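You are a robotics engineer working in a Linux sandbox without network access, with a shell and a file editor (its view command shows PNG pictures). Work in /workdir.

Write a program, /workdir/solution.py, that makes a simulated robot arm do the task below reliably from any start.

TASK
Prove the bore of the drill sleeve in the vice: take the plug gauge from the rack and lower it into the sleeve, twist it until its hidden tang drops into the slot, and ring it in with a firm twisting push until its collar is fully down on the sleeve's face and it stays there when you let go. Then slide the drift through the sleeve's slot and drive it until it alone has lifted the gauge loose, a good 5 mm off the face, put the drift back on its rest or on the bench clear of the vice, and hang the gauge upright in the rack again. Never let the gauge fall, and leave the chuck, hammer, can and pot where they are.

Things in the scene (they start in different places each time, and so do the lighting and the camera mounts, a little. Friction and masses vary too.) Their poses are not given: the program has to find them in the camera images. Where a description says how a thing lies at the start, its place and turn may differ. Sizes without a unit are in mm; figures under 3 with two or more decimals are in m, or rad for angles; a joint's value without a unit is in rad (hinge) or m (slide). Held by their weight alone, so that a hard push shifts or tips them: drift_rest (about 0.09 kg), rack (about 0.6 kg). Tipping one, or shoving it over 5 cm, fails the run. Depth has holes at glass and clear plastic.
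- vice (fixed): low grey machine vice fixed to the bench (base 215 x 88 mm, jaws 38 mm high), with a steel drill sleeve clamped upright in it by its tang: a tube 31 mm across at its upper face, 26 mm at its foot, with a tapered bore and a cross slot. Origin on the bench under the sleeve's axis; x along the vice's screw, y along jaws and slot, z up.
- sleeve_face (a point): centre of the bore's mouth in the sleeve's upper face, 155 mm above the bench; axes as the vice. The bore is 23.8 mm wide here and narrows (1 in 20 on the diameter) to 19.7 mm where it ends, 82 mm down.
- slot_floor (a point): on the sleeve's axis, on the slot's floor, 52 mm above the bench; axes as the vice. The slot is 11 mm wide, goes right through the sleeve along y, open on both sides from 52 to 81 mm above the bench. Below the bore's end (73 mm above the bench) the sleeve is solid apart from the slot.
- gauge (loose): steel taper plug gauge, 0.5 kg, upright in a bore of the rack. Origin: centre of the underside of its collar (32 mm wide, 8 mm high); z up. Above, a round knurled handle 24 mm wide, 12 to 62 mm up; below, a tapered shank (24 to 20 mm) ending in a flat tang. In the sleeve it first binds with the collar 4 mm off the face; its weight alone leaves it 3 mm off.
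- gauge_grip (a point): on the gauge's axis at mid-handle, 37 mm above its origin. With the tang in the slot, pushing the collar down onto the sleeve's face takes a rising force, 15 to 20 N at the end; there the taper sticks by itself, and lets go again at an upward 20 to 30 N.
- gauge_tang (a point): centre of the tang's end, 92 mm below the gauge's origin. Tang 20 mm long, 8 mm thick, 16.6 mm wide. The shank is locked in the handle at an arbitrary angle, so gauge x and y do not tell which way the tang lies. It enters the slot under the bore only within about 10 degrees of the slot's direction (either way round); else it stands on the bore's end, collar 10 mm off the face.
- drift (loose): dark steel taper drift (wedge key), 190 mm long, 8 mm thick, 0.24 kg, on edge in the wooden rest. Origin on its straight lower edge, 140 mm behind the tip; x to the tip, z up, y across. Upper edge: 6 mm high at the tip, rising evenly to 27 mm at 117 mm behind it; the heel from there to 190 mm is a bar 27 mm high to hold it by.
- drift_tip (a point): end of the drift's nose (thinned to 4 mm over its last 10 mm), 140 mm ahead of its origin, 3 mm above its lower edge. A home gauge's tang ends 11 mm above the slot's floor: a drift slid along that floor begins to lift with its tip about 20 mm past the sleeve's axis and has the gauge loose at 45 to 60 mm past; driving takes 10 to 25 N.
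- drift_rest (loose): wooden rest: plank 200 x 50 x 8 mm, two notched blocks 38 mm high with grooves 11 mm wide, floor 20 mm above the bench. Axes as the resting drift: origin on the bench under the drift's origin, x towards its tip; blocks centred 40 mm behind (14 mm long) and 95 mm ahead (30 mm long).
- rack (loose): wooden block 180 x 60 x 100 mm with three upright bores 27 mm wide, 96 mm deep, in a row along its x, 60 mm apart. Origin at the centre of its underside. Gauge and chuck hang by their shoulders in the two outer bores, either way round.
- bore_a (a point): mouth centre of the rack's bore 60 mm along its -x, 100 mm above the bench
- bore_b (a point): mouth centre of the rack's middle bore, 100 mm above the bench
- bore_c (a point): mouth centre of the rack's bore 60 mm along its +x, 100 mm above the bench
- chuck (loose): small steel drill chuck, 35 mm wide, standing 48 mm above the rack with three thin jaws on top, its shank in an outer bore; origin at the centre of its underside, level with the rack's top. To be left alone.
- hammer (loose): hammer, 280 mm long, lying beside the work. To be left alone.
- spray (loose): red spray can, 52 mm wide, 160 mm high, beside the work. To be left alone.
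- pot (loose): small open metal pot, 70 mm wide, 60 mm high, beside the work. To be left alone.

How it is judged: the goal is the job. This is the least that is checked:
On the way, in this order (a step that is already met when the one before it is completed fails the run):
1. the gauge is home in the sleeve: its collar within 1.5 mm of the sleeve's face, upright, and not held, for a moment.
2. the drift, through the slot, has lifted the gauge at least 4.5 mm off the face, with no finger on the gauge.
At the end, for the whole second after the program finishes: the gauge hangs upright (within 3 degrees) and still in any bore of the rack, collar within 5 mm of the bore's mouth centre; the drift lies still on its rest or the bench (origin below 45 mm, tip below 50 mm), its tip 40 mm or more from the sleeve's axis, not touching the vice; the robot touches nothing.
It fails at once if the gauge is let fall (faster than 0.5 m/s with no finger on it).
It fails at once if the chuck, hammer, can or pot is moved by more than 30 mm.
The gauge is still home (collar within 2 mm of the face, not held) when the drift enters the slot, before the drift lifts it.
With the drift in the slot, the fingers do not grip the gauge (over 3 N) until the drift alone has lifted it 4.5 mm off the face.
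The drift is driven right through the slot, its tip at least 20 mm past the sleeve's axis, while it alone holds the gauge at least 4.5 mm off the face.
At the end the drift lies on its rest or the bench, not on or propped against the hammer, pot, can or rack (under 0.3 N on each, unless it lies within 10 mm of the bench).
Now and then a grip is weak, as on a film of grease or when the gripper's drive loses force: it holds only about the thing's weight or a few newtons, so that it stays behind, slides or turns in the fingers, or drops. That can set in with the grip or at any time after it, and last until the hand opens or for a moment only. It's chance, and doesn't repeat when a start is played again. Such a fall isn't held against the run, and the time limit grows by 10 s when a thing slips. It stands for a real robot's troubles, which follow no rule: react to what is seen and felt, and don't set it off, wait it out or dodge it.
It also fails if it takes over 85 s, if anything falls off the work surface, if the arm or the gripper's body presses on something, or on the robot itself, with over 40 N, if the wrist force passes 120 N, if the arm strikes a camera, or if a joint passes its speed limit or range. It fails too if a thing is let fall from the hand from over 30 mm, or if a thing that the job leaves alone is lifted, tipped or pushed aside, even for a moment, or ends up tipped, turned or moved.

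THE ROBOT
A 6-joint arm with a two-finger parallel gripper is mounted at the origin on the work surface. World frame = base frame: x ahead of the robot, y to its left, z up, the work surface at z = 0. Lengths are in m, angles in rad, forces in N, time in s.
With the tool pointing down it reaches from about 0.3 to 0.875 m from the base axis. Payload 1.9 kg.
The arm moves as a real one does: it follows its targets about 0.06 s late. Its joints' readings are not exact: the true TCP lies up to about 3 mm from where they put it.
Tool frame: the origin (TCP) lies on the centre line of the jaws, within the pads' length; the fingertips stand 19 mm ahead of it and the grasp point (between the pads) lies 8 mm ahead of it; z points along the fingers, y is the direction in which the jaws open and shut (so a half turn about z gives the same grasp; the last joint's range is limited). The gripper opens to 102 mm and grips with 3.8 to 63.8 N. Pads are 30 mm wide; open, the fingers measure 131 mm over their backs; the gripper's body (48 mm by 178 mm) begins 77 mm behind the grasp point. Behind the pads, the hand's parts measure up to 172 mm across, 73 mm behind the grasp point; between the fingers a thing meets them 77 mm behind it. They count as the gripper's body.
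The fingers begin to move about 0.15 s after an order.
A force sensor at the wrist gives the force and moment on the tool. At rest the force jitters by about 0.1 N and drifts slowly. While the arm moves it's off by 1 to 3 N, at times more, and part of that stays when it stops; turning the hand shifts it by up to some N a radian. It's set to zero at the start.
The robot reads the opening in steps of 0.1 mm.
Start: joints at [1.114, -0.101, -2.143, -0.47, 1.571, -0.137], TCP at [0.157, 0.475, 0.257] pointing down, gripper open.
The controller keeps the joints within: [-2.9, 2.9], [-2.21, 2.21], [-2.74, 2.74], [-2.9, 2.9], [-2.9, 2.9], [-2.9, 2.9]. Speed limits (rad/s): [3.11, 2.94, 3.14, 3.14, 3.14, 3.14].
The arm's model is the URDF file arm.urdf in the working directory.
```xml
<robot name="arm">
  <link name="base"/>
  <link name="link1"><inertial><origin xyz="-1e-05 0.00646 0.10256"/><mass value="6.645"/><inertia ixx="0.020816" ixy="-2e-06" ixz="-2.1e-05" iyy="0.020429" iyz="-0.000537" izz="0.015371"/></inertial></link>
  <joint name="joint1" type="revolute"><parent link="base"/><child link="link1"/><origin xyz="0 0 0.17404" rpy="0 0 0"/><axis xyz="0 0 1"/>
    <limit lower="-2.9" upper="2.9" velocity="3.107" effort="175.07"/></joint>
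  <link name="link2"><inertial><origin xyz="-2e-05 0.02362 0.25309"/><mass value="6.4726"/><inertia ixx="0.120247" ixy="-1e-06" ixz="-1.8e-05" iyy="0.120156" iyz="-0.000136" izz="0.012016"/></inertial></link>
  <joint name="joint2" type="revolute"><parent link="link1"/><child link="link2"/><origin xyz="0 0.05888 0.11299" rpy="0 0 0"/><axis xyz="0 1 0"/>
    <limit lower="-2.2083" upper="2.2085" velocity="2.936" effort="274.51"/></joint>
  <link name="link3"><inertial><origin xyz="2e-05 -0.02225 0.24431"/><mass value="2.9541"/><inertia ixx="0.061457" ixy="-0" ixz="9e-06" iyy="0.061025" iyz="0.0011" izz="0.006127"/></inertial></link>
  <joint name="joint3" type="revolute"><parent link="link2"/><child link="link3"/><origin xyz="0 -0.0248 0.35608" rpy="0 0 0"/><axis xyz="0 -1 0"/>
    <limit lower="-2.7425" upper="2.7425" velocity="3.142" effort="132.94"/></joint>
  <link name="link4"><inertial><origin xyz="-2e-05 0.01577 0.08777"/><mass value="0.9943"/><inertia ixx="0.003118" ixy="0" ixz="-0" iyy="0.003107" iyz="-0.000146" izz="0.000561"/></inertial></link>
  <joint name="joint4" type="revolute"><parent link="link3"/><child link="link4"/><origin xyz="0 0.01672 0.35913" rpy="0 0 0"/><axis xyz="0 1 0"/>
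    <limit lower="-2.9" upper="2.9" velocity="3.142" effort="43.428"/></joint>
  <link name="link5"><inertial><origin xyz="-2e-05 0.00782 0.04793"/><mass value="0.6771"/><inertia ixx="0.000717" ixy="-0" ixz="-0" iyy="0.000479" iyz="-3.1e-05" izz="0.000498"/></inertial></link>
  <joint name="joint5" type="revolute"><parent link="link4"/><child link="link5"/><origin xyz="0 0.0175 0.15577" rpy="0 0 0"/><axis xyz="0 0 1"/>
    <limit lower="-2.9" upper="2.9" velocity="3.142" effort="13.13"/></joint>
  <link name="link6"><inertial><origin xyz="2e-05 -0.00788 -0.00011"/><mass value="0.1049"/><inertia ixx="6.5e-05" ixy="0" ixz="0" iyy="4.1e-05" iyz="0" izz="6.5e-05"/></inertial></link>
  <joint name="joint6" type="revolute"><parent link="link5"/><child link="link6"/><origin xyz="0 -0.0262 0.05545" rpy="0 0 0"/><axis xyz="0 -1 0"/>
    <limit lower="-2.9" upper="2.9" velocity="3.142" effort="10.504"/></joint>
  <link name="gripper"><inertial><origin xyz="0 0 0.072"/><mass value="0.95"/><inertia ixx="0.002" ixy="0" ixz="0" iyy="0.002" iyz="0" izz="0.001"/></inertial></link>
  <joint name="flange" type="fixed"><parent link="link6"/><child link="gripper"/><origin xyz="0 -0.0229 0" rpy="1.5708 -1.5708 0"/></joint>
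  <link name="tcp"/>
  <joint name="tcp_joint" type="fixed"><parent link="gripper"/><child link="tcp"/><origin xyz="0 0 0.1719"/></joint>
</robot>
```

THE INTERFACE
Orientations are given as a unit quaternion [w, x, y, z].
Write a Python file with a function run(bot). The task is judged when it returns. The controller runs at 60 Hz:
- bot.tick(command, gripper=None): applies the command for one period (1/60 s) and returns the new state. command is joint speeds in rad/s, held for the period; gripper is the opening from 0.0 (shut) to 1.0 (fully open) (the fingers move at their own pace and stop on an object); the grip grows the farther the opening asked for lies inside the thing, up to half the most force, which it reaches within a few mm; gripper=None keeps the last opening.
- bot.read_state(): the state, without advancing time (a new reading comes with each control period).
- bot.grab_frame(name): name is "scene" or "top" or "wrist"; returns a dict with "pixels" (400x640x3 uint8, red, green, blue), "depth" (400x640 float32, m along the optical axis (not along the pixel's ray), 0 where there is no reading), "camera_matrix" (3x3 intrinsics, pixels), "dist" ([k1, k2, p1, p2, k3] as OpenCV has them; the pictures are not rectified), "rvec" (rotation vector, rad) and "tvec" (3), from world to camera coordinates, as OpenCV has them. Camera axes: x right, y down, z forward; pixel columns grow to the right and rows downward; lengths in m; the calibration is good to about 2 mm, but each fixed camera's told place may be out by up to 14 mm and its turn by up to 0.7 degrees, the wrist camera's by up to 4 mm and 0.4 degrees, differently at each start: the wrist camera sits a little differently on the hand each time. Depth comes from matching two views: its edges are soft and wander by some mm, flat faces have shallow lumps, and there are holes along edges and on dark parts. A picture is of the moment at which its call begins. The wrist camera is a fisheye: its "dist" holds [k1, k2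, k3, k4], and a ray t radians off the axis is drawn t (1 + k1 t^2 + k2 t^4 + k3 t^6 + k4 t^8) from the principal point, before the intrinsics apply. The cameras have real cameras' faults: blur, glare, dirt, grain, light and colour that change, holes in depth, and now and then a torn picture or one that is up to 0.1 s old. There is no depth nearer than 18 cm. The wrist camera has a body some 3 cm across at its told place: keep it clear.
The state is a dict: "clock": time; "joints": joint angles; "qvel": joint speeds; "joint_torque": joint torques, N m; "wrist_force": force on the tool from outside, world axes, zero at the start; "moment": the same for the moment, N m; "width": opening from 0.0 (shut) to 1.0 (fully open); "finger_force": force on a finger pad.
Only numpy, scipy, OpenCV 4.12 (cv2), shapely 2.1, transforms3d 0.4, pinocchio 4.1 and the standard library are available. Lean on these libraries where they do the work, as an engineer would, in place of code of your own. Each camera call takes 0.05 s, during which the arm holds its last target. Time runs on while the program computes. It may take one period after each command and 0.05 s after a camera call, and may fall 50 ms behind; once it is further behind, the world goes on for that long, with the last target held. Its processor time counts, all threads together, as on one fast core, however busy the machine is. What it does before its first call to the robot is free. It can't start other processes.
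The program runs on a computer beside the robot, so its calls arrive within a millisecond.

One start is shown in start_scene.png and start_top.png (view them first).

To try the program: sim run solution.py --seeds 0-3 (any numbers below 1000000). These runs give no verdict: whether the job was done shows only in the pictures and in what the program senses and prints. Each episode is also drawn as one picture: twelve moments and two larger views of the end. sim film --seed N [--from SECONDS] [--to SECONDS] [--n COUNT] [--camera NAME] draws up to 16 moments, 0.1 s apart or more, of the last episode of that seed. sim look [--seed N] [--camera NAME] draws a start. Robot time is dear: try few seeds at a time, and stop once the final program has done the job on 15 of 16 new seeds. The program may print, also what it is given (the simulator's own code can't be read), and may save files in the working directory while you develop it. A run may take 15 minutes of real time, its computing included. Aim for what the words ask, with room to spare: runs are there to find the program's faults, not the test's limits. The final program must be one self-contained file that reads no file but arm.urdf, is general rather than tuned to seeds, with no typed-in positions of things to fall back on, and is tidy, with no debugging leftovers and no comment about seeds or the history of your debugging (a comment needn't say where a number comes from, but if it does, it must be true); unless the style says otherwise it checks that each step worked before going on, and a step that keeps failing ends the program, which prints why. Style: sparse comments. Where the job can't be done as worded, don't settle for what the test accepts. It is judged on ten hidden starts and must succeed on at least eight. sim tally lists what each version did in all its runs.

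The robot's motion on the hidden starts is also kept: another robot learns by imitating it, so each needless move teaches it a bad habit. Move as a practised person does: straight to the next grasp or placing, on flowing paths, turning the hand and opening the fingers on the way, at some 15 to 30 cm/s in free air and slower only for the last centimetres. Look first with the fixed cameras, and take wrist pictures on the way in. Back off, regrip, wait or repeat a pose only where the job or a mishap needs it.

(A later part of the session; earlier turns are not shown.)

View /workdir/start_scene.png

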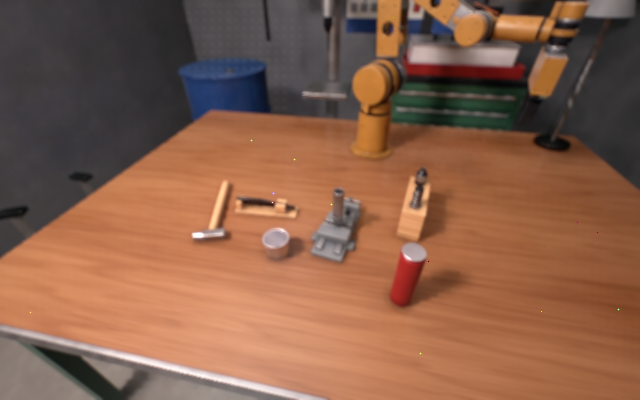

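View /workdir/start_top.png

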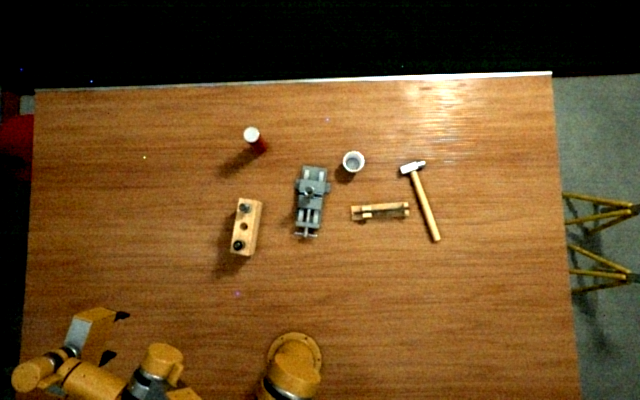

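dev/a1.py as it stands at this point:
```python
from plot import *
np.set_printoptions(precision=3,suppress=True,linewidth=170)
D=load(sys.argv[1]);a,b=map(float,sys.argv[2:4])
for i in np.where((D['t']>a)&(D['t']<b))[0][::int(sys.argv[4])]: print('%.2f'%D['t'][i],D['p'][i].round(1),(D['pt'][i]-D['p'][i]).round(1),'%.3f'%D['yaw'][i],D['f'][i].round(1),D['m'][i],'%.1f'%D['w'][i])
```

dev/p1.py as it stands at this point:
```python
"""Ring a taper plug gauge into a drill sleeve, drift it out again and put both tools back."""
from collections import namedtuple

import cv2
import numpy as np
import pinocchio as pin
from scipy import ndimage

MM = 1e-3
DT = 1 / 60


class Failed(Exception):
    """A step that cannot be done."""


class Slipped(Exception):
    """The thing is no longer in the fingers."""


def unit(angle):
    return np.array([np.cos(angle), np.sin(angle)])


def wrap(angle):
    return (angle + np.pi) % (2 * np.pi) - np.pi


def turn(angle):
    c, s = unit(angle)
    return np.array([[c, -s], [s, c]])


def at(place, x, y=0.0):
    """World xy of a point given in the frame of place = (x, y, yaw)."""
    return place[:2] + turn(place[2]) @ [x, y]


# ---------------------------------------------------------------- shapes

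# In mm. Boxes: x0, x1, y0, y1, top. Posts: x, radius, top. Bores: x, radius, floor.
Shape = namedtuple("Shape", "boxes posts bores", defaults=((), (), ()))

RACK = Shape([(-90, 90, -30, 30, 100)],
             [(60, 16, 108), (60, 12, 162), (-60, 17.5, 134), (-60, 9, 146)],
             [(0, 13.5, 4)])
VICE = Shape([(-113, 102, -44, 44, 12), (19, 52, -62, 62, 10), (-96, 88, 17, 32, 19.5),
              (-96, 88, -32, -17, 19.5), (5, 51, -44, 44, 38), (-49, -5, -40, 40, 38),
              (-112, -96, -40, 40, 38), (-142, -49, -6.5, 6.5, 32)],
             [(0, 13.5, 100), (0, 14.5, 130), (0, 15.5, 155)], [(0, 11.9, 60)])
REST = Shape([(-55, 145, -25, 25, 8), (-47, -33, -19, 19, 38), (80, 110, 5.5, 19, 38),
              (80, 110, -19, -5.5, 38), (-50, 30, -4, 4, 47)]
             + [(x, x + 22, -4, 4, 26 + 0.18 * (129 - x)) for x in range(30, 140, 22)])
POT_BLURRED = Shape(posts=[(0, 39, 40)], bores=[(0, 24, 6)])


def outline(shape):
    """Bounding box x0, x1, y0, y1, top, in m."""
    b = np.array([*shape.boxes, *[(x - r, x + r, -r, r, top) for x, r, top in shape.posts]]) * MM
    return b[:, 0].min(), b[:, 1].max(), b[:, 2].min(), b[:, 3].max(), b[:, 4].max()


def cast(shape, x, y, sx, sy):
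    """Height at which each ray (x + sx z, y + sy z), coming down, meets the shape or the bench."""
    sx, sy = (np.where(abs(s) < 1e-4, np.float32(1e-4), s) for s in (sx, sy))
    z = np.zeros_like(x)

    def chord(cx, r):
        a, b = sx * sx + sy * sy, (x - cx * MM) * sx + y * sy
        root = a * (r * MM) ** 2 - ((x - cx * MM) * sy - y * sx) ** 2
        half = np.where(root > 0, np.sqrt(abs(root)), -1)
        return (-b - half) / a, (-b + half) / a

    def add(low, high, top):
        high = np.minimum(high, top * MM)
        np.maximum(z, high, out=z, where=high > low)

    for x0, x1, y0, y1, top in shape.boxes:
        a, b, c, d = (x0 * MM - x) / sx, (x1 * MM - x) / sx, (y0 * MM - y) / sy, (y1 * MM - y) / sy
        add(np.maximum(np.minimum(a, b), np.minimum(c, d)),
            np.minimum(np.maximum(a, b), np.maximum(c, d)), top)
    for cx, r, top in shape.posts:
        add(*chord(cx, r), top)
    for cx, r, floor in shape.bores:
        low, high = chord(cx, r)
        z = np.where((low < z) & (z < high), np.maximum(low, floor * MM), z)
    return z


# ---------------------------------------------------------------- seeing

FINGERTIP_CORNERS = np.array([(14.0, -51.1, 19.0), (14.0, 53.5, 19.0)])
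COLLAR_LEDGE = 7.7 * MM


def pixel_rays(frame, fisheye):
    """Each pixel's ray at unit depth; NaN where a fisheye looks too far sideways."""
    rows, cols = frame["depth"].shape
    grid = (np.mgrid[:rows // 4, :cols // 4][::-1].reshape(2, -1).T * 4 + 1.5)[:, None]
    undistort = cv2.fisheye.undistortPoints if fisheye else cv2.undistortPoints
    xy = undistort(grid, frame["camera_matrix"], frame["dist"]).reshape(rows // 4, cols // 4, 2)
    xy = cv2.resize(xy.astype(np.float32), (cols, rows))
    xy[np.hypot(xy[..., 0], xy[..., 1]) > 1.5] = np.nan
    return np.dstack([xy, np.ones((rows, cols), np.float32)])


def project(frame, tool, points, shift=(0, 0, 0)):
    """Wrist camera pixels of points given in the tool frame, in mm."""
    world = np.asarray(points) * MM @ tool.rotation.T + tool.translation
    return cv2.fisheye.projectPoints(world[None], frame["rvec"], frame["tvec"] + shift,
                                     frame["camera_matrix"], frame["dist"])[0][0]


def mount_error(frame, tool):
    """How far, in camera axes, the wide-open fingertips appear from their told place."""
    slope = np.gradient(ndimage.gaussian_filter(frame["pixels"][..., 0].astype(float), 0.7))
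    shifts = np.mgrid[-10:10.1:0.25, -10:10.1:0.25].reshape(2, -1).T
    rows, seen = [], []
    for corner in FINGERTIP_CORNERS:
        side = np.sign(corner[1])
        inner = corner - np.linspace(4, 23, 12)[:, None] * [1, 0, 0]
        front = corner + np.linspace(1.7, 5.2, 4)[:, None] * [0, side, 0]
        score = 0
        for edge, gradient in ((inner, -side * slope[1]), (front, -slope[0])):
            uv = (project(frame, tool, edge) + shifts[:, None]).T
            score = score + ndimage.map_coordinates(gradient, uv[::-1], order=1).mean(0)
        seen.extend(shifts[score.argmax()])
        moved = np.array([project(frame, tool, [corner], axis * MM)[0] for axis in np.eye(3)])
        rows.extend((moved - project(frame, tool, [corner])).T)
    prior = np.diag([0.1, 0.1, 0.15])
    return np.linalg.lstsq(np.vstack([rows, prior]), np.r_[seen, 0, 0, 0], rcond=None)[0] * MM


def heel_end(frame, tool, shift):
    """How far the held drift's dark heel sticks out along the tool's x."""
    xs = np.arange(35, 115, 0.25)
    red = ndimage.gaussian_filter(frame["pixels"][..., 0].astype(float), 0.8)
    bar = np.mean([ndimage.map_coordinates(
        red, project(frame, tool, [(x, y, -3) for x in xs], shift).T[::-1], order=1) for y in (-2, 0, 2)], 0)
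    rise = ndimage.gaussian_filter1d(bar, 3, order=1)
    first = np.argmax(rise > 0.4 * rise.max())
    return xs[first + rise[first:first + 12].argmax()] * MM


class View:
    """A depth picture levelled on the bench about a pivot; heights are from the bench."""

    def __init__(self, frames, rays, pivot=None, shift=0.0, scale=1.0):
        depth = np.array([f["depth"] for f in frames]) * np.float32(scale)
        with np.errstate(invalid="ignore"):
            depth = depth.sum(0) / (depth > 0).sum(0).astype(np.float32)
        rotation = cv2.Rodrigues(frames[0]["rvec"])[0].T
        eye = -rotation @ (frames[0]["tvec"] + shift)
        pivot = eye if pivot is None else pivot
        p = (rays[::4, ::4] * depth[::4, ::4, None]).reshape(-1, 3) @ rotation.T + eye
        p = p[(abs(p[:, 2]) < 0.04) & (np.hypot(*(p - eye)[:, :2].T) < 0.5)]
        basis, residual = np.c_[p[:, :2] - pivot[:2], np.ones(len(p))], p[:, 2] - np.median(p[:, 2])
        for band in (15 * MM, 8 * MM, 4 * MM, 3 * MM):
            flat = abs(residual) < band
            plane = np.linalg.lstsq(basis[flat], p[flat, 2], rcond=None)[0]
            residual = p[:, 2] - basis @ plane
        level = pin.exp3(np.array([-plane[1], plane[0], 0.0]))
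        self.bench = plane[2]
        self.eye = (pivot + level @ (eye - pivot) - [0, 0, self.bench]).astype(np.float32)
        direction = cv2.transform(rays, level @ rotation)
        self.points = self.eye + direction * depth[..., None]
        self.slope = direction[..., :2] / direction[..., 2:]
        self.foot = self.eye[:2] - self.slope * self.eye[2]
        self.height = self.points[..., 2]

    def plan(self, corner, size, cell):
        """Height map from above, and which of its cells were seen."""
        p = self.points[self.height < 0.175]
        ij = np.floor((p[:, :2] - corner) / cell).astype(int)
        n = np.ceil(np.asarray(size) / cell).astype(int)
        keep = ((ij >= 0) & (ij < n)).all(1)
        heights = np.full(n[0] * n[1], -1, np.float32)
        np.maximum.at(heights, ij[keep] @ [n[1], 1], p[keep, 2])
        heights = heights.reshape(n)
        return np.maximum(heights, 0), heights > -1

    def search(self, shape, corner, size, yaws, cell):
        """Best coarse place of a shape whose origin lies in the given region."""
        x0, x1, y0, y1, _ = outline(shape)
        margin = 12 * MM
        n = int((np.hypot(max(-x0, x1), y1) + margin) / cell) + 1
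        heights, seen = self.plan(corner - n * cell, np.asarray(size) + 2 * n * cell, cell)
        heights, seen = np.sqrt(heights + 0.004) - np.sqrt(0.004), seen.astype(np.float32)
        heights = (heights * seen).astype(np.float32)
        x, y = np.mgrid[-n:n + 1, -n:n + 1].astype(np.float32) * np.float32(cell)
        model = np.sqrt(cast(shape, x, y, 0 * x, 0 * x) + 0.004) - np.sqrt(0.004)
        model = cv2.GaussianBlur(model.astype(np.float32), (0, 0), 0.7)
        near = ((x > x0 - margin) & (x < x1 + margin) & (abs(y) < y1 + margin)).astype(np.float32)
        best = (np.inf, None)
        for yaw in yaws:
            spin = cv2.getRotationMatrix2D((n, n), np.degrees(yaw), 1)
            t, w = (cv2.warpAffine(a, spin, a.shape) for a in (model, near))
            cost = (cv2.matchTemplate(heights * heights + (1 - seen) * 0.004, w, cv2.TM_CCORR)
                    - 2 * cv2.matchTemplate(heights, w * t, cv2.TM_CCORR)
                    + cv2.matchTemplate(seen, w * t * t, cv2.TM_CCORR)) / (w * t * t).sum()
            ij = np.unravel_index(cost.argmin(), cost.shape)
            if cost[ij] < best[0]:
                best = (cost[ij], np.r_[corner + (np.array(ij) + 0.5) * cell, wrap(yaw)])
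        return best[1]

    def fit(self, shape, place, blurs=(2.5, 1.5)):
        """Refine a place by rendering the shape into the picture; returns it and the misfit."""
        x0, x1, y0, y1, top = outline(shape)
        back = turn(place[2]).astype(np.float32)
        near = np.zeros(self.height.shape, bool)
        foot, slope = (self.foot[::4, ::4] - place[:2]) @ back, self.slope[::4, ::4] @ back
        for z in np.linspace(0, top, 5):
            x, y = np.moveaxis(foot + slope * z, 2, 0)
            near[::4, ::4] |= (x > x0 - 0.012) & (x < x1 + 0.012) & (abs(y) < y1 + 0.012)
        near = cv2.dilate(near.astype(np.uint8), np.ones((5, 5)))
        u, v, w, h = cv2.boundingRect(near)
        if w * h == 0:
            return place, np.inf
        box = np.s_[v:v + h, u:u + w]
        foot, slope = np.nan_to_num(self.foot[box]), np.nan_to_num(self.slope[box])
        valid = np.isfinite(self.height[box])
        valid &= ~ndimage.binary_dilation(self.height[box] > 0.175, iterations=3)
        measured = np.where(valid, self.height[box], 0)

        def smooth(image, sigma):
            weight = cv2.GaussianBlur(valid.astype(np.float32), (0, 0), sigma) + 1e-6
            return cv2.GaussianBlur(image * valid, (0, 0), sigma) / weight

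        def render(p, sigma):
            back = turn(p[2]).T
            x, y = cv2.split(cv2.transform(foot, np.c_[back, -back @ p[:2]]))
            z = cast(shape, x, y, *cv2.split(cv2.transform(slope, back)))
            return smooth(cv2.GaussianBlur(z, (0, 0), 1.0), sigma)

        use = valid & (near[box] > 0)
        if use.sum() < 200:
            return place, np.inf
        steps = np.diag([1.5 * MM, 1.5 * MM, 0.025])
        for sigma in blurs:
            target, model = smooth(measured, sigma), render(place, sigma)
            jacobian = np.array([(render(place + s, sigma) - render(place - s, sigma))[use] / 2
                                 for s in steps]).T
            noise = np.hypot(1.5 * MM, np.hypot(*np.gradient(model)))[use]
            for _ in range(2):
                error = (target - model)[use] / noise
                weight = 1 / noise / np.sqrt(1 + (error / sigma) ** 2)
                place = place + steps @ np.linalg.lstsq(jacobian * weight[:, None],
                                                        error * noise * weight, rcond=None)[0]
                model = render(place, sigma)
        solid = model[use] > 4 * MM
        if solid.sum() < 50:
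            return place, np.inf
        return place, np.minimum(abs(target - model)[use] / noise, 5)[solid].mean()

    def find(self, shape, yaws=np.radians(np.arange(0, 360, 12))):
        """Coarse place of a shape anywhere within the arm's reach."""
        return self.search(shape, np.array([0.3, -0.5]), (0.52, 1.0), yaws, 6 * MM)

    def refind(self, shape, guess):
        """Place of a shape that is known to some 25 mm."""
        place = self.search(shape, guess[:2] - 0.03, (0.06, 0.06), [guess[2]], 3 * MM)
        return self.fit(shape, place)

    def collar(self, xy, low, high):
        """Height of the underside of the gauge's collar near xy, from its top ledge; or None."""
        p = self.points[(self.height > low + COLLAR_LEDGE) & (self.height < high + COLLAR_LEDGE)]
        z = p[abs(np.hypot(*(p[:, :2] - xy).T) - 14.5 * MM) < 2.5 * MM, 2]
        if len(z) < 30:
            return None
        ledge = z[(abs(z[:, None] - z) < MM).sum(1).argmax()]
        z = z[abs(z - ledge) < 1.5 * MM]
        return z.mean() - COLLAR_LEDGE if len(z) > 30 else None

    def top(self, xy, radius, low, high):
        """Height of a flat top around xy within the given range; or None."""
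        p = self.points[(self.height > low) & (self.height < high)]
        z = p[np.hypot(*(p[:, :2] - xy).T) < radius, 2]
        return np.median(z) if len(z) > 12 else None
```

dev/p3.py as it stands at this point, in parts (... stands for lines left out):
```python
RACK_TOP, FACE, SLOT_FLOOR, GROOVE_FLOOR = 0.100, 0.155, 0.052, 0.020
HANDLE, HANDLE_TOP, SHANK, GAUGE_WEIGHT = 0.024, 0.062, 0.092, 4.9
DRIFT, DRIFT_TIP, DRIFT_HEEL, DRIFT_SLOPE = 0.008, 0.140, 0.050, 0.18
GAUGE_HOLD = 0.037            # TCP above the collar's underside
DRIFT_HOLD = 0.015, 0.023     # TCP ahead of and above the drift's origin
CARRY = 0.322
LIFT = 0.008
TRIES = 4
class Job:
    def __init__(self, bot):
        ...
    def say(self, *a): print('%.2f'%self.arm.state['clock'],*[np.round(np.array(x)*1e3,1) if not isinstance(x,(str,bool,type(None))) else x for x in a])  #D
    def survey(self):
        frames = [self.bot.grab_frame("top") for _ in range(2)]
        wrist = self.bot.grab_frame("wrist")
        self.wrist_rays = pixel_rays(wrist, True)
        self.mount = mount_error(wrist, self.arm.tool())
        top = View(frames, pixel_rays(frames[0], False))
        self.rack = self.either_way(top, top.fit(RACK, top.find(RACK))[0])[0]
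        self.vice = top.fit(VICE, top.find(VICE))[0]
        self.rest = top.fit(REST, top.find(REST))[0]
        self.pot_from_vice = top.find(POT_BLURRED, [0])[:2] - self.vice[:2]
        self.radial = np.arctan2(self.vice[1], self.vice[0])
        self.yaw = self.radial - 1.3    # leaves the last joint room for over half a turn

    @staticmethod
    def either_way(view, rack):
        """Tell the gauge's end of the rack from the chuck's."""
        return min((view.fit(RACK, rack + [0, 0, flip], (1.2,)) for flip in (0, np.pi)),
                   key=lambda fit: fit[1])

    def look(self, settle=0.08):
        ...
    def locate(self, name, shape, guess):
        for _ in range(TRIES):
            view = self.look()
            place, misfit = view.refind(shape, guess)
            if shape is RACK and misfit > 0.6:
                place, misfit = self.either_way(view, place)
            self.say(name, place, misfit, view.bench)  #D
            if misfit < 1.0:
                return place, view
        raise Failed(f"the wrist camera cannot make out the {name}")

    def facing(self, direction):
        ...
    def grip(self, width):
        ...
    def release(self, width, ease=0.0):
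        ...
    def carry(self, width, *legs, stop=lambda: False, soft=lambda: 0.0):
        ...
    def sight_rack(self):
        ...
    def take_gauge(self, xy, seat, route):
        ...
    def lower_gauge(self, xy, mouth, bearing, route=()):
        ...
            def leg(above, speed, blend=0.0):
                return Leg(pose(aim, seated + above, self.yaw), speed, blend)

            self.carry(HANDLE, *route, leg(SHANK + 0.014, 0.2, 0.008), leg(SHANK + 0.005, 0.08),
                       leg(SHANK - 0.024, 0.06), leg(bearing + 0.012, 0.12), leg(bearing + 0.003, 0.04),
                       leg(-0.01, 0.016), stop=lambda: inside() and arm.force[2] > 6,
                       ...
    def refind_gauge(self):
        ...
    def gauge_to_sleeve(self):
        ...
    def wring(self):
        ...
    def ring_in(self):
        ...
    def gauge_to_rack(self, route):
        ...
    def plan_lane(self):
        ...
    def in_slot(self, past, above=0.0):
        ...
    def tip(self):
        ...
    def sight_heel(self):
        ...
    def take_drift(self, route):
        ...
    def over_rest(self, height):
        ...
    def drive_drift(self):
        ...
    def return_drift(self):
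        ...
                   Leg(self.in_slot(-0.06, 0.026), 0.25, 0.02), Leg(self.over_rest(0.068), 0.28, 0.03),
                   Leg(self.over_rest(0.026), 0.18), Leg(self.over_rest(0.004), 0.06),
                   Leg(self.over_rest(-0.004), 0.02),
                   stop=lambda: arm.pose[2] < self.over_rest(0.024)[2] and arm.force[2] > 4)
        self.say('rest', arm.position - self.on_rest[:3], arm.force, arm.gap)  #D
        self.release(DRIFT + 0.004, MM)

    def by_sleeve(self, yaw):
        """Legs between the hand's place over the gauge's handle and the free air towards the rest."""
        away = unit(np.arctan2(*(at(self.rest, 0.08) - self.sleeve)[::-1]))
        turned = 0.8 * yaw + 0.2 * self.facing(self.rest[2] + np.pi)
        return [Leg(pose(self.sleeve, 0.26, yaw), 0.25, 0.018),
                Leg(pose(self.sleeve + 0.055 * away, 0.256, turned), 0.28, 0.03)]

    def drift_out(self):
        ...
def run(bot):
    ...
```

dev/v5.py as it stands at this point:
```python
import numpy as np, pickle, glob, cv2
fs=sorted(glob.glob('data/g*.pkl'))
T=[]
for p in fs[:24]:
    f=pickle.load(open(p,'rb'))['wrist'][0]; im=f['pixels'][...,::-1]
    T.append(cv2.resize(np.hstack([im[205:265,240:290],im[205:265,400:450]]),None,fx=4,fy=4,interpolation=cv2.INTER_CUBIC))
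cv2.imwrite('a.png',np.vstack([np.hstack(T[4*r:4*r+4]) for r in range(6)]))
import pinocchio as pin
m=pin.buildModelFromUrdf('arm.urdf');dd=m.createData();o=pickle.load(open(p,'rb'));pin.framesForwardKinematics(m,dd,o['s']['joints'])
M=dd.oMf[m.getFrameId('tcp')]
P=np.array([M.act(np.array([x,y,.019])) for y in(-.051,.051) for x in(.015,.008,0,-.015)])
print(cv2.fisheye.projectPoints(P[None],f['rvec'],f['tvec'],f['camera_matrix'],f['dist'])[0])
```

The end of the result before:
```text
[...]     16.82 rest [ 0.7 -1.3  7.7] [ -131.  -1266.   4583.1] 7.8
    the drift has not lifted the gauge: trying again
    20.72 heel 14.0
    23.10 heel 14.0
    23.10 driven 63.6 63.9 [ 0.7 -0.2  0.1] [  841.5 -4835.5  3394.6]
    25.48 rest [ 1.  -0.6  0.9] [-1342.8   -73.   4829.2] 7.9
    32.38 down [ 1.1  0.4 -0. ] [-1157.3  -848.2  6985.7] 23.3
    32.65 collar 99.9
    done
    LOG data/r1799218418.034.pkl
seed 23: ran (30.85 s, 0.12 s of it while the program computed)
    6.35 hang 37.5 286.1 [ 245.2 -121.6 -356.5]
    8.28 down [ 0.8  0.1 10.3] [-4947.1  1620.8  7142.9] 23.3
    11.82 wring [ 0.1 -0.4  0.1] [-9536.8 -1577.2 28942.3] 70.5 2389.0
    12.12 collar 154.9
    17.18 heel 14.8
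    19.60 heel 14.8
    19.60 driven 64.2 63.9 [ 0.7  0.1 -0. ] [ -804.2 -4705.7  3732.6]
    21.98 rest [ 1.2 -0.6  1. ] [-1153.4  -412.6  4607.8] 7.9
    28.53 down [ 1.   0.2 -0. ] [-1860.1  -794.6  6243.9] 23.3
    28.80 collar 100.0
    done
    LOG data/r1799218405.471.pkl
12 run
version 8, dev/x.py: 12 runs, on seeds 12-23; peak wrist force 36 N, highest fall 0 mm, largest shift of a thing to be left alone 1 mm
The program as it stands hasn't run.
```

```bash
cd /workdir; grep -A12 "seed 13: " out.txt; python3 dev/plot.py data/r1799218418.034.pkl 12.5 17.5 a.png; python3 dev/a1.py data/r1799218100.357.pkl 3.8 8 6
```

View /workdir/a.png

```text
seed 13: ran (7.86 s, 0.14 s of it while the program computed)
  peaks (forces smoothed over 0.04 s; joint_speed as a share of its limit): {'wrist_N': 5.86, 'joint_speed': 0.27}
  printed:
    2.92 rack [ 561.3  237.6 -222.3] 332.8 0.6
    2.92 scale 1001.3 0.1
    4.29 grip [ 0.6  0.1 37.8] 23.3 [ 395.8  498.3 3218.4]
    6.11 vice [ 595.9   97.5 2845.1] 2300.4 0.1
    6.24 vice [ 596.2   97.6 2843.7] 2291.0 0.1
    6.38 vice [ 596.1   97.5 2845.3] 2302.1 0.1
    6.51 vice [ 596.    97.4 2840.1] 2311.9 0.1
    stopped: the wrist camera cannot make out the vice
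    LOG data/r1799218100.357.pkl
seed 14: ran (32.27 s, 0.12 s of it while the program computed)
3.81 [619.6 222.8 144.1] [ 0.2  1.5 -1.1] -1.134 [ 0.4  0.2 -0.4] [-0.017  0.021 -0.007] 44.0
3.91 [620.8 223.7 141.2] [-0.9  0.7 -3.3] -1.133 [0.7 0.1 0.5] [-0.009 -0.008 -0.007] 44.0
4.01 [620.6 224.1 138.3] [-0.8  0.2 -1.2] -1.132 [ 0.6  0.  -0.4] [-0.014  0.009 -0.027] 44.0
4.11 [620.5 224.3 137.9] [-0.6  0.  -0.8] -1.132 [ 0.7  0.3 -0.1] [-0.013 -0.003 -0.021] 44.0
4.21 [620.4 224.5 137.9] [-0.6 -0.1 -0.8] -1.131 [0.5 0.1 0. ] [-0.012  0.021 -0.024] 33.9
4.31 [620.4 224.5 137.8] [-0.6 -0.2 -0.8] -1.131 [ 1.5  0.2 -1.5] [ 0.034 -0.174 -0.015] 23.3
4.41 [620.4 224.5 137.9] [-0.5 -0.1  1. ] -1.131 [ 1.1  0.2 -4.1] [ 0.012 -0.07  -0.027] 23.3
4.51 [618.9 224.1 139.2] [0.9 0.2 5.3] -1.131 [ 0.5  0.  -5.4] [-0.023  0.064 -0.02 ] 23.3
4.61 [619.3 224.2 146.4] [0.6 0.2 4.8] -1.131 [ 0.6 -0.2 -4.4] [-0.015 -0.011 -0.018] 23.3
4.71 [619.7 224.3 155.8] [0.1 0.1 8.1] -1.131 [ 0.4  0.1 -5.1] [-0.011 -0.033 -0.026] 23.3
4.81 [619.  224.2 170.7] [ 0.8  0.2 13.5] -1.131 [ 0.2 -0.3 -5.8] [-0.023  0.037 -0.018] 23.3
4.91 [619.7 224.3 194. ] [ 0.2  0.  12.2] -1.131 [ 1.   0.1 -5.2] [-0.024 -0.002 -0.012] 23.3
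5.01 [620.3 224.5 218.2] [-0.5 -0.1 10. ] -1.131 [ 0.2 -0.3 -4.2] [-0.011 -0.016 -0.034] 23.3
5.11 [620.2 224.4 240.4] [-0.3 -0.1  9.8] -1.131 [ 0.4 -0.2 -4.8] [-0.023  0.004 -0.026] 23.3
5.21 [620.  224.3 262.1] [-0.2 -0.  10.2] -1.131 [ 1.2  1.  -4.6] [-0.024  0.011 -0.028] 23.3
5.31 [619.9 224.3 284.1] [-0.1 -0.  10.2] -1.131 [ 1.3  0.9 -4.5] [-0.021  0.014 -0.029] 23.3
5.41 [619.8 224.3 305.9] [-0.9 -2.3  8. ] -1.130 [ 0.5  0.4 -4.6] [ 0.004 -0.03  -0.016] 23.3
5.51 [617.9 220.9 323.1] [-3.6 -9.4  1. ] -1.127 [ 1.5  2.2 -2.2] [ 0.22  -0.109 -0.02 ] 23.3
5.61 [611.8 207.  328.9] [ -6.1 -15.1  -3.8] -1.126 [ 1.4  2.8 -2. ] [ 0.2   -0.17  -0.022] 23.3
5.71 [600.7 183.7 325.9] [ -5.4 -15.7  -2.2] -1.126 [ 0.6  0.3 -5.8] [ 0.014  0.015 -0.032] 23.3
5.81 [590.5 159.7 324.7] [-3.  -9.6 -2.1] -1.130 [-0.3 -0.1 -4.8] [-0.185  0.117 -0.02 ] 23.3
5.91 [584.7 144.1 325.6] [-1.4 -3.5 -3.5] -1.133 [-0.6 -1.  -3.2] [-0.189  0.095 -0.02 ] 23.3
6.01 [582.7 138.1 325. ] [-0.3  0.2 -3. ] -1.133 [ 0.4 -0.5 -4. ] [-0.154  0.064 -0.027] 23.3
6.11 [582.7 138.1 323.6] [-0.3  0.2 -1.6] -1.132 [ 1.1  0.6 -4.5] [-0.013 -0.007 -0.031] 23.3
6.31 [582.8 138.8 322.1] [-0.4 -0.5 -0.1] -1.130 [ 0.8  0.4 -4.2] [-0.007  0.004 -0.025] 23.3
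6.46 [582.8 138.8 322.1] [-0.4 -0.5 -0.1] -1.130 [ 0.7  0.2 -4.2] [-0.016  0.007 -0.02 ] 23.3
```

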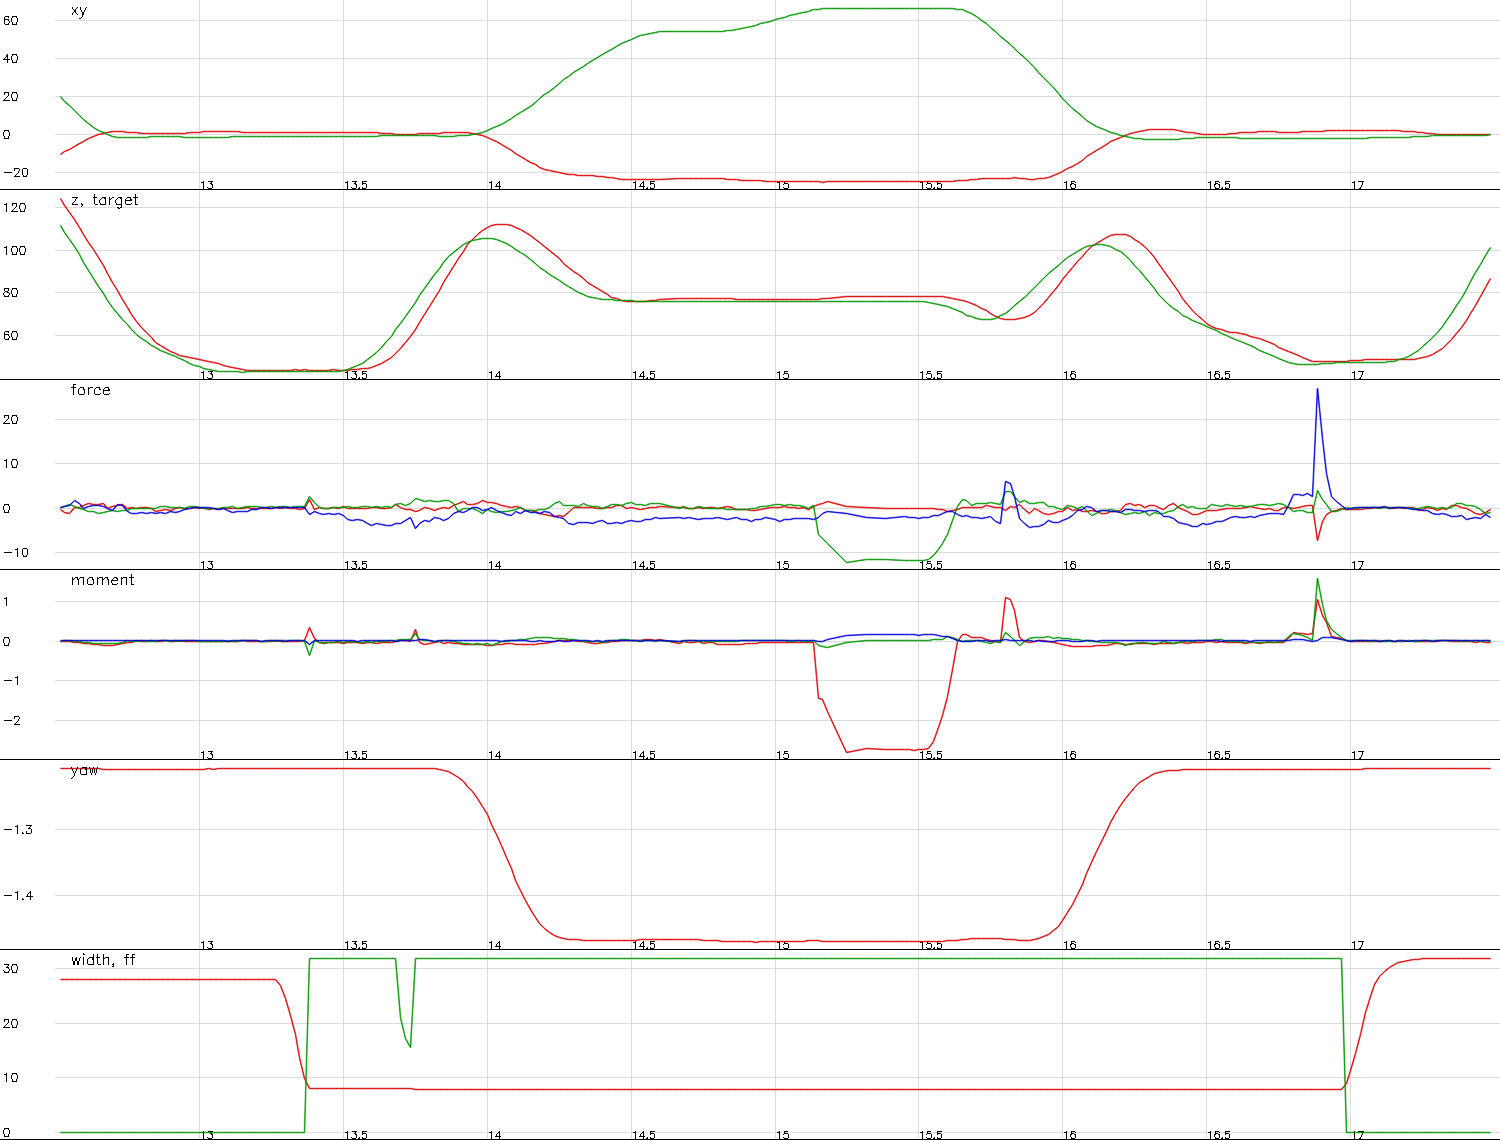

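```bash
cd /workdir; python3 - <<'E'
s=open('dev/p1.py').read()
a=s.index("    def find(self"); b=s.index("    def collar")
s=s[:a]+'''    def find(self, shape):
        """Place of a shape anywhere within the arm's reach, tried both ways round."""
        place = self.search(shape, *WORKSPACE, np.radians(np.arange(0, 360, 12)), 6 * MM)
        other = self.search(shape, place[:2] - 0.12, (0.24, 0.24), place[2] + np.pi + [-0.2, 0, 0.2], 6 * MM)
        return min((self.fit(shape, p, (2, 1.2, 1.2)) for p in (place, other)), key=lambda fit: fit[1])[0]

    def refind(self, shape, guess):
        """Place of a shape that is known to some 25 mm, and the misfit."""
        return self.fit(shape, self.search(shape, guess[:2] - 0.03, (0.06, 0.06), [guess[2]], 3 * MM))

'''+s[b:]
s=s.replace("COLLAR_LEDGE = 7.7 * MM\n","COLLAR_LEDGE = 7.7 * MM\nWORKSPACE = np.array([0.3, -0.5]), (0.52, 1.0)\n")
open('dev/p1.py','w').write(s)

s=open('dev/p3.py').read()
a=s.index("        self.rack = self.either_way"); b=s.index("        self.radial =")
s=s[:a]+'''        self.rack, self.vice, self.rest = (top.find(shape) for shape in (RACK, VICE, REST))
        self.pot_from_vice = top.search(POT_BLURRED, *WORKSPACE, [0], 4 * MM)[:2] - self.vice[:2]
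'''+s[b:]
a=s.index("    @staticmethod"); b=s.index("    def look")
s=s[:a]+s[b:]
s=s.replace('''            if shape is RACK and misfit > 0.6:
                place, misfit = self.either_way(view, place)
''','''            if misfit > 0.6:
                place, misfit = min((place, misfit), view.refind(shape, place + [0, 0, np.pi]),
                                    key=lambda fit: fit[1])
''')
s=s.replace("leg(-0.01, 0.016)","leg(-0.012, 0.016)")
a=s.index("        legs = []\n"); b=s.index("    def by_sleeve")
s=s[:a]+'''        for _ in range(TRIES + 1):
            if self.hold[0] > DRIFT_HOLD[0] + 0.012:    # slid so far that the hand would meet the gauge
                break
            entry = [Leg(self.in_slot(-0.006, 0.0005), 0.035), Leg(self.in_slot(0.013, -0.001), 0.045)]
            self.carry(DRIFT, *(entry if self.tip() < 0 else []), Leg(self.in_slot(depth, -0.001), 0.04),
                       stop=blocked, soft=lambda: arm.give(across, 2.5))
            self.sight_heel()
            self.say('driven', self.tip(), depth, arm.position - self.in_slot(depth)[:3], arm.force)  #D
            if self.tip() > depth - 0.005:
                return True
            if self.tip() < 0:
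                print("the drift's nose has sagged below the slot: raising it")
                self.carry(DRIFT, Leg(arm.pose - np.r_[0.008 * unit(self.lane), 0, 0, 0], 0.06))
                self.hold[1] += 0.0035
                self.carry(DRIFT, Leg(self.in_slot(-0.02, 0.0005), 0.06))
        return False

    def return_drift(self):
        arm = self.arm
        slid, sagged = np.clip(np.subtract(self.hold, DRIFT_HOLD) - 0.002, 0, 0.045)
        self.on_rest[:2] += slid * unit(self.rest[2])
        out = [Leg(self.in_slot(0.013, -0.0005), 0.08)] if self.tip() > 0.015 else []
        self.carry(DRIFT, *out, Leg(self.in_slot(-0.028, 0.001), 0.15, 0.008),
                   Leg(self.in_slot(-0.06, 0.026), 0.25, 0.02), Leg(self.over_rest(sagged + 0.068), 0.28, 0.03),
                   Leg(self.over_rest(sagged + 0.026), 0.18), Leg(self.over_rest(sagged + 0.005), 0.055),
                   Leg(self.over_rest(-0.004), 0.02),
                   stop=lambda: arm.pose[2] < self.over_rest(sagged + 0.024)[2] and arm.force[2] > 4)
        self.say('rest', arm.position - self.on_rest[:3], arm.force, arm.gap)  #D
        self.release(DRIFT + 0.004, MM)

'''+s[b:]
open('dev/p3.py','w').write(s)
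E
cat > dev/t2.py <<'E'
from p1 import *
import pickle,glob,time
np.set_printoptions(precision=0,suppress=True,linewidth=170)
cv2.setNumThreads(1)
def s(p): return np.r_[p[:2]*1e3,np.degrees(wrap(p[2]))]
L=[pickle.load(open(p,'rb'))['top'][:2] for p in sorted(glob.glob('data/g*.pkl'))]+[[f for n,_,f in pickle.load(open(p,'rb'))[1][:2]] for p in sorted(glob.glob('data/r*.pkl'))[-12:]]
for i,fr in enumerate(L):
    t=time.time(); v=View(fr,pixel_rays(fr[0],False)); r=[v.find(S) for S in (RACK,VICE,REST)]; pot=v.search(POT_BLURRED,*WORKSPACE,[0],4*MM);t=time.time()-t
    print(i,*[f'{s(a)} {v.fit(S,a,(1.2,))[1]:.2f}' for a,S in zip(r,(RACK,VICE,REST))],pot[:2]*1e3,'%.2f'%t)
E
OMP_NUM_THREADS=1 python3 dev/t2.py
```

```text
0 [ 615.  235. -164.] 0.35 [513. -23.   3.] 0.54 [ 575. -370.   81.] 0.58 [ 726. -250.] 0.64
1 [603. 174. 161.] 0.42 [474.  65. -20.] 0.64 [ 645. -309.   96.] 0.61 [ 754. -210.] 0.74
2 [541. 210.  -1.] 0.47 [659. -36.  18.] 0.78 [ 498. -268.   91.] 0.72 [ 714. -202.] 0.82
3 [587. 217.  -0.] 0.52 [598. -25. -15.] 0.60 [ 446. -348.   56.] 0.54 [ 706. -182.] 0.84
4 [503. 188. -16.] 0.41 [476.  77. -17.] 0.65 [ 643. -187.   90.] 0.74 [ 738. -206.] 0.82
5 [ 478.  164. -177.] 0.52 [497. -15.  -4.] 0.66 [ 626. -247.   93.] 0.49 [ 714. -178.] 0.95
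6 [ 477.  235. -164.] 0.50 [656.   1.  -9.] 0.59 [ 473. -273.   69.] 0.66 [ 678. -190.] 0.66
7 [541. 298. 178.] 0.54 [560.  42. -11.] 0.61 [ 449. -227.   94.] 0.48 [ 682. -230.] 0.75
8 [ 538.  327. -160.] 0.51 [648.  -4. -19.] 0.67 [ 427. -355.   61.] 0.60 [ 694. -226.] 0.81
9 [ 465.  245. -163.] 0.36 [598. -60. -14.] 0.78 [ 419. -366.   96.] 0.62 [ 722. -234.] 0.76
10 [579. 177.   5.] 0.45 [645. -47.  10.] 0.67 [ 615. -301.  104.] 0.50 [ 722. -210.] 0.97
11 [635. 125. -17.] 0.43 [471.   5.  12.] 0.64 [ 550. -224.   89.] 0.61 [ 702. -198.] 0.81
12 [ 426.  299. -164.] 0.47 [546.  62. -13.] 0.60 [ 557. -261.   84.] 0.66 [ 702. -222.] 0.88
13 [562. 243. -12.] 0.53 [600. 103.  -9.] 0.58 [ 504. -138.   92.] 0.67 [ 718. -210.] 0.83
14 [469. 353.  14.] 0.41 [516.  45.  15.] 0.61 [ 503. -361.   83.] 0.58 [ 650. -198.] 0.87
15 [ 516.  159. -171.] 0.44 [657.  10. -17.] 0.59 [ 632. -325.   89.] 0.69 [ 730. -274.] 0.88
16 [552. 293.  20.] 0.51 [476.  -9.  -6.] 0.60 [ 529. -232.  112.] 0.51 [ 670. -210.] 0.91
17 [554. 324. 172.] 0.49 [440. -61. -16.] 0.69 [ 481. -326.   77.] 0.53 [ 678. -178.] 0.79
18 [384. 242. 161.] 0.46 [616. -22.  -4.] 0.75 [ 446. -242.   96.] 0.61 [ 650. -234.] 0.89
19 [ 539.  276. -175.] 0.55 [446.  53. -17.] 0.56 [ 562. -262.   94.] 0.82 [ 666. -190.] 0.74
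20 [559. 304.  10.] 0.46 [ 603. -101.  -17.] 0.66 [ 397. -348.   52.] 0.58 [ 702. -238.] 0.83
21 [599. 122.  -1.] 0.51 [662. -48.   0.] 0.79 [ 453. -408.   92.] 0.73 [ 670. -206.] 0.60
22 [582. 279.  21.] 0.43 [567. -29.   7.] 0.72 [ 612. -248.  111.] 0.50 [ 690. -194.] 0.61
23 [623. 224. 177.] 0.52 [671.  25. -15.] 0.65 [ 587. -192.   84.] 0.57 [ 714. -234.] 0.93
24 [477. 330.  15.] 0.51 [510. 129.   2.] 0.66 [ 558. -348.   70.] 0.67 [ 662. -166.] 0.91
25 [ 531.  352. -170.] 0.57 [681.  27.  -7.] 0.61 [ 471. -350.   70.] 0.56 [ 686. -138.] 0.90
26 [465. 318. 179.] 0.46 [483.  40.   8.] 0.65 [ 483. -201.   84.] 0.58 [ 674. -194.] 0.67
27 [544. 240.   5.] 0.51 [ 445. -138.   -5.] 0.61 [ 414. -362.   90.] 0.79 [ 698. -194.] 0.75
28 [519. 375.   8.] 0.39 [550.  37. -10.] 0.69 [ 401. -376.   67.] 0.45 [ 666. -238.] 0.95
29 [545. 115. 164.] 0.54 [644. -45.  -1.] 0.60 [ 447. -185.   91.] 0.53 [ 678. -198.] 0.61
30 [592. 241. -10.] 0.48 [461.  96. -17.] 0.67 [ 505. -257.  118.] 0.47 [ 678. -174.] 0.86
31 [481. 340.  19.] 0.39 [641.  65.   4.] 0.68 [ 507. -274.   73.] 0.53 [ 698. -186.] 0.74
32 [562. 243. -12.] 0.54 [600. 103.  -9.] 0.58 [ 505. -138.   93.] 0.69 [ 718. -210.] 0.81
33 [ 426.  299. -164.] 0.48 [546.  62. -13.] 0.61 [ 557. -261.   84.] 0.63 [ 706. -222.] 0.81
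34 [ 516.  159. -171.] 0.43 [657.  10. -17.] 0.60 [ 631. -325.   88.] 0.73 [ 730. -274.] 0.96
35 [469. 352.  13.] 0.42 [516.  45.  15.] 0.59 [ 503. -362.   83.] 0.56 [ 650. -198.] 1.09
36 [552. 292.  20.] 0.52 [475. -10.  -6.] 0.60 [ 529. -232.  113.] 0.50 [ 670. -210.] 0.81
37 [554. 324. 172.] 0.48 [440. -61. -16.] 0.69 [ 481. -326.   77.] 0.53 [ 678. -178.] 0.87
38 [ 539.  277. -175.] 0.55 [446.  54. -17.] 0.58 [ 562. -262.   94.] 0.84 [ 666. -190.] 0.81
39 [384. 241. 161.] 0.45 [617. -22.  -4.] 0.74 [ 446. -242.   96.] 0.63 [ 650. -234.] 0.78
40 [599. 122.  -1.] 0.51 [662. -48.   0.] 0.79 [ 452. -407.   91.] 0.66 [ 670. -206.] 0.77
41 [560. 304.  10.] 0.47 [ 603. -101.  -17.] 0.63 [ 397. -348.   52.] 0.57 [ 702. -238.] 0.69
42 [623. 223. 177.] 0.52 [671.  24. -16.] 0.64 [ 587. -192.   84.] 0.58 [ 714. -234.] 0.70
43 [582. 279.  21.] 0.42 [568. -29.   7.] 0.71 [ 613. -248.  111.] 0.48 [ 690. -194.] 0.62
```

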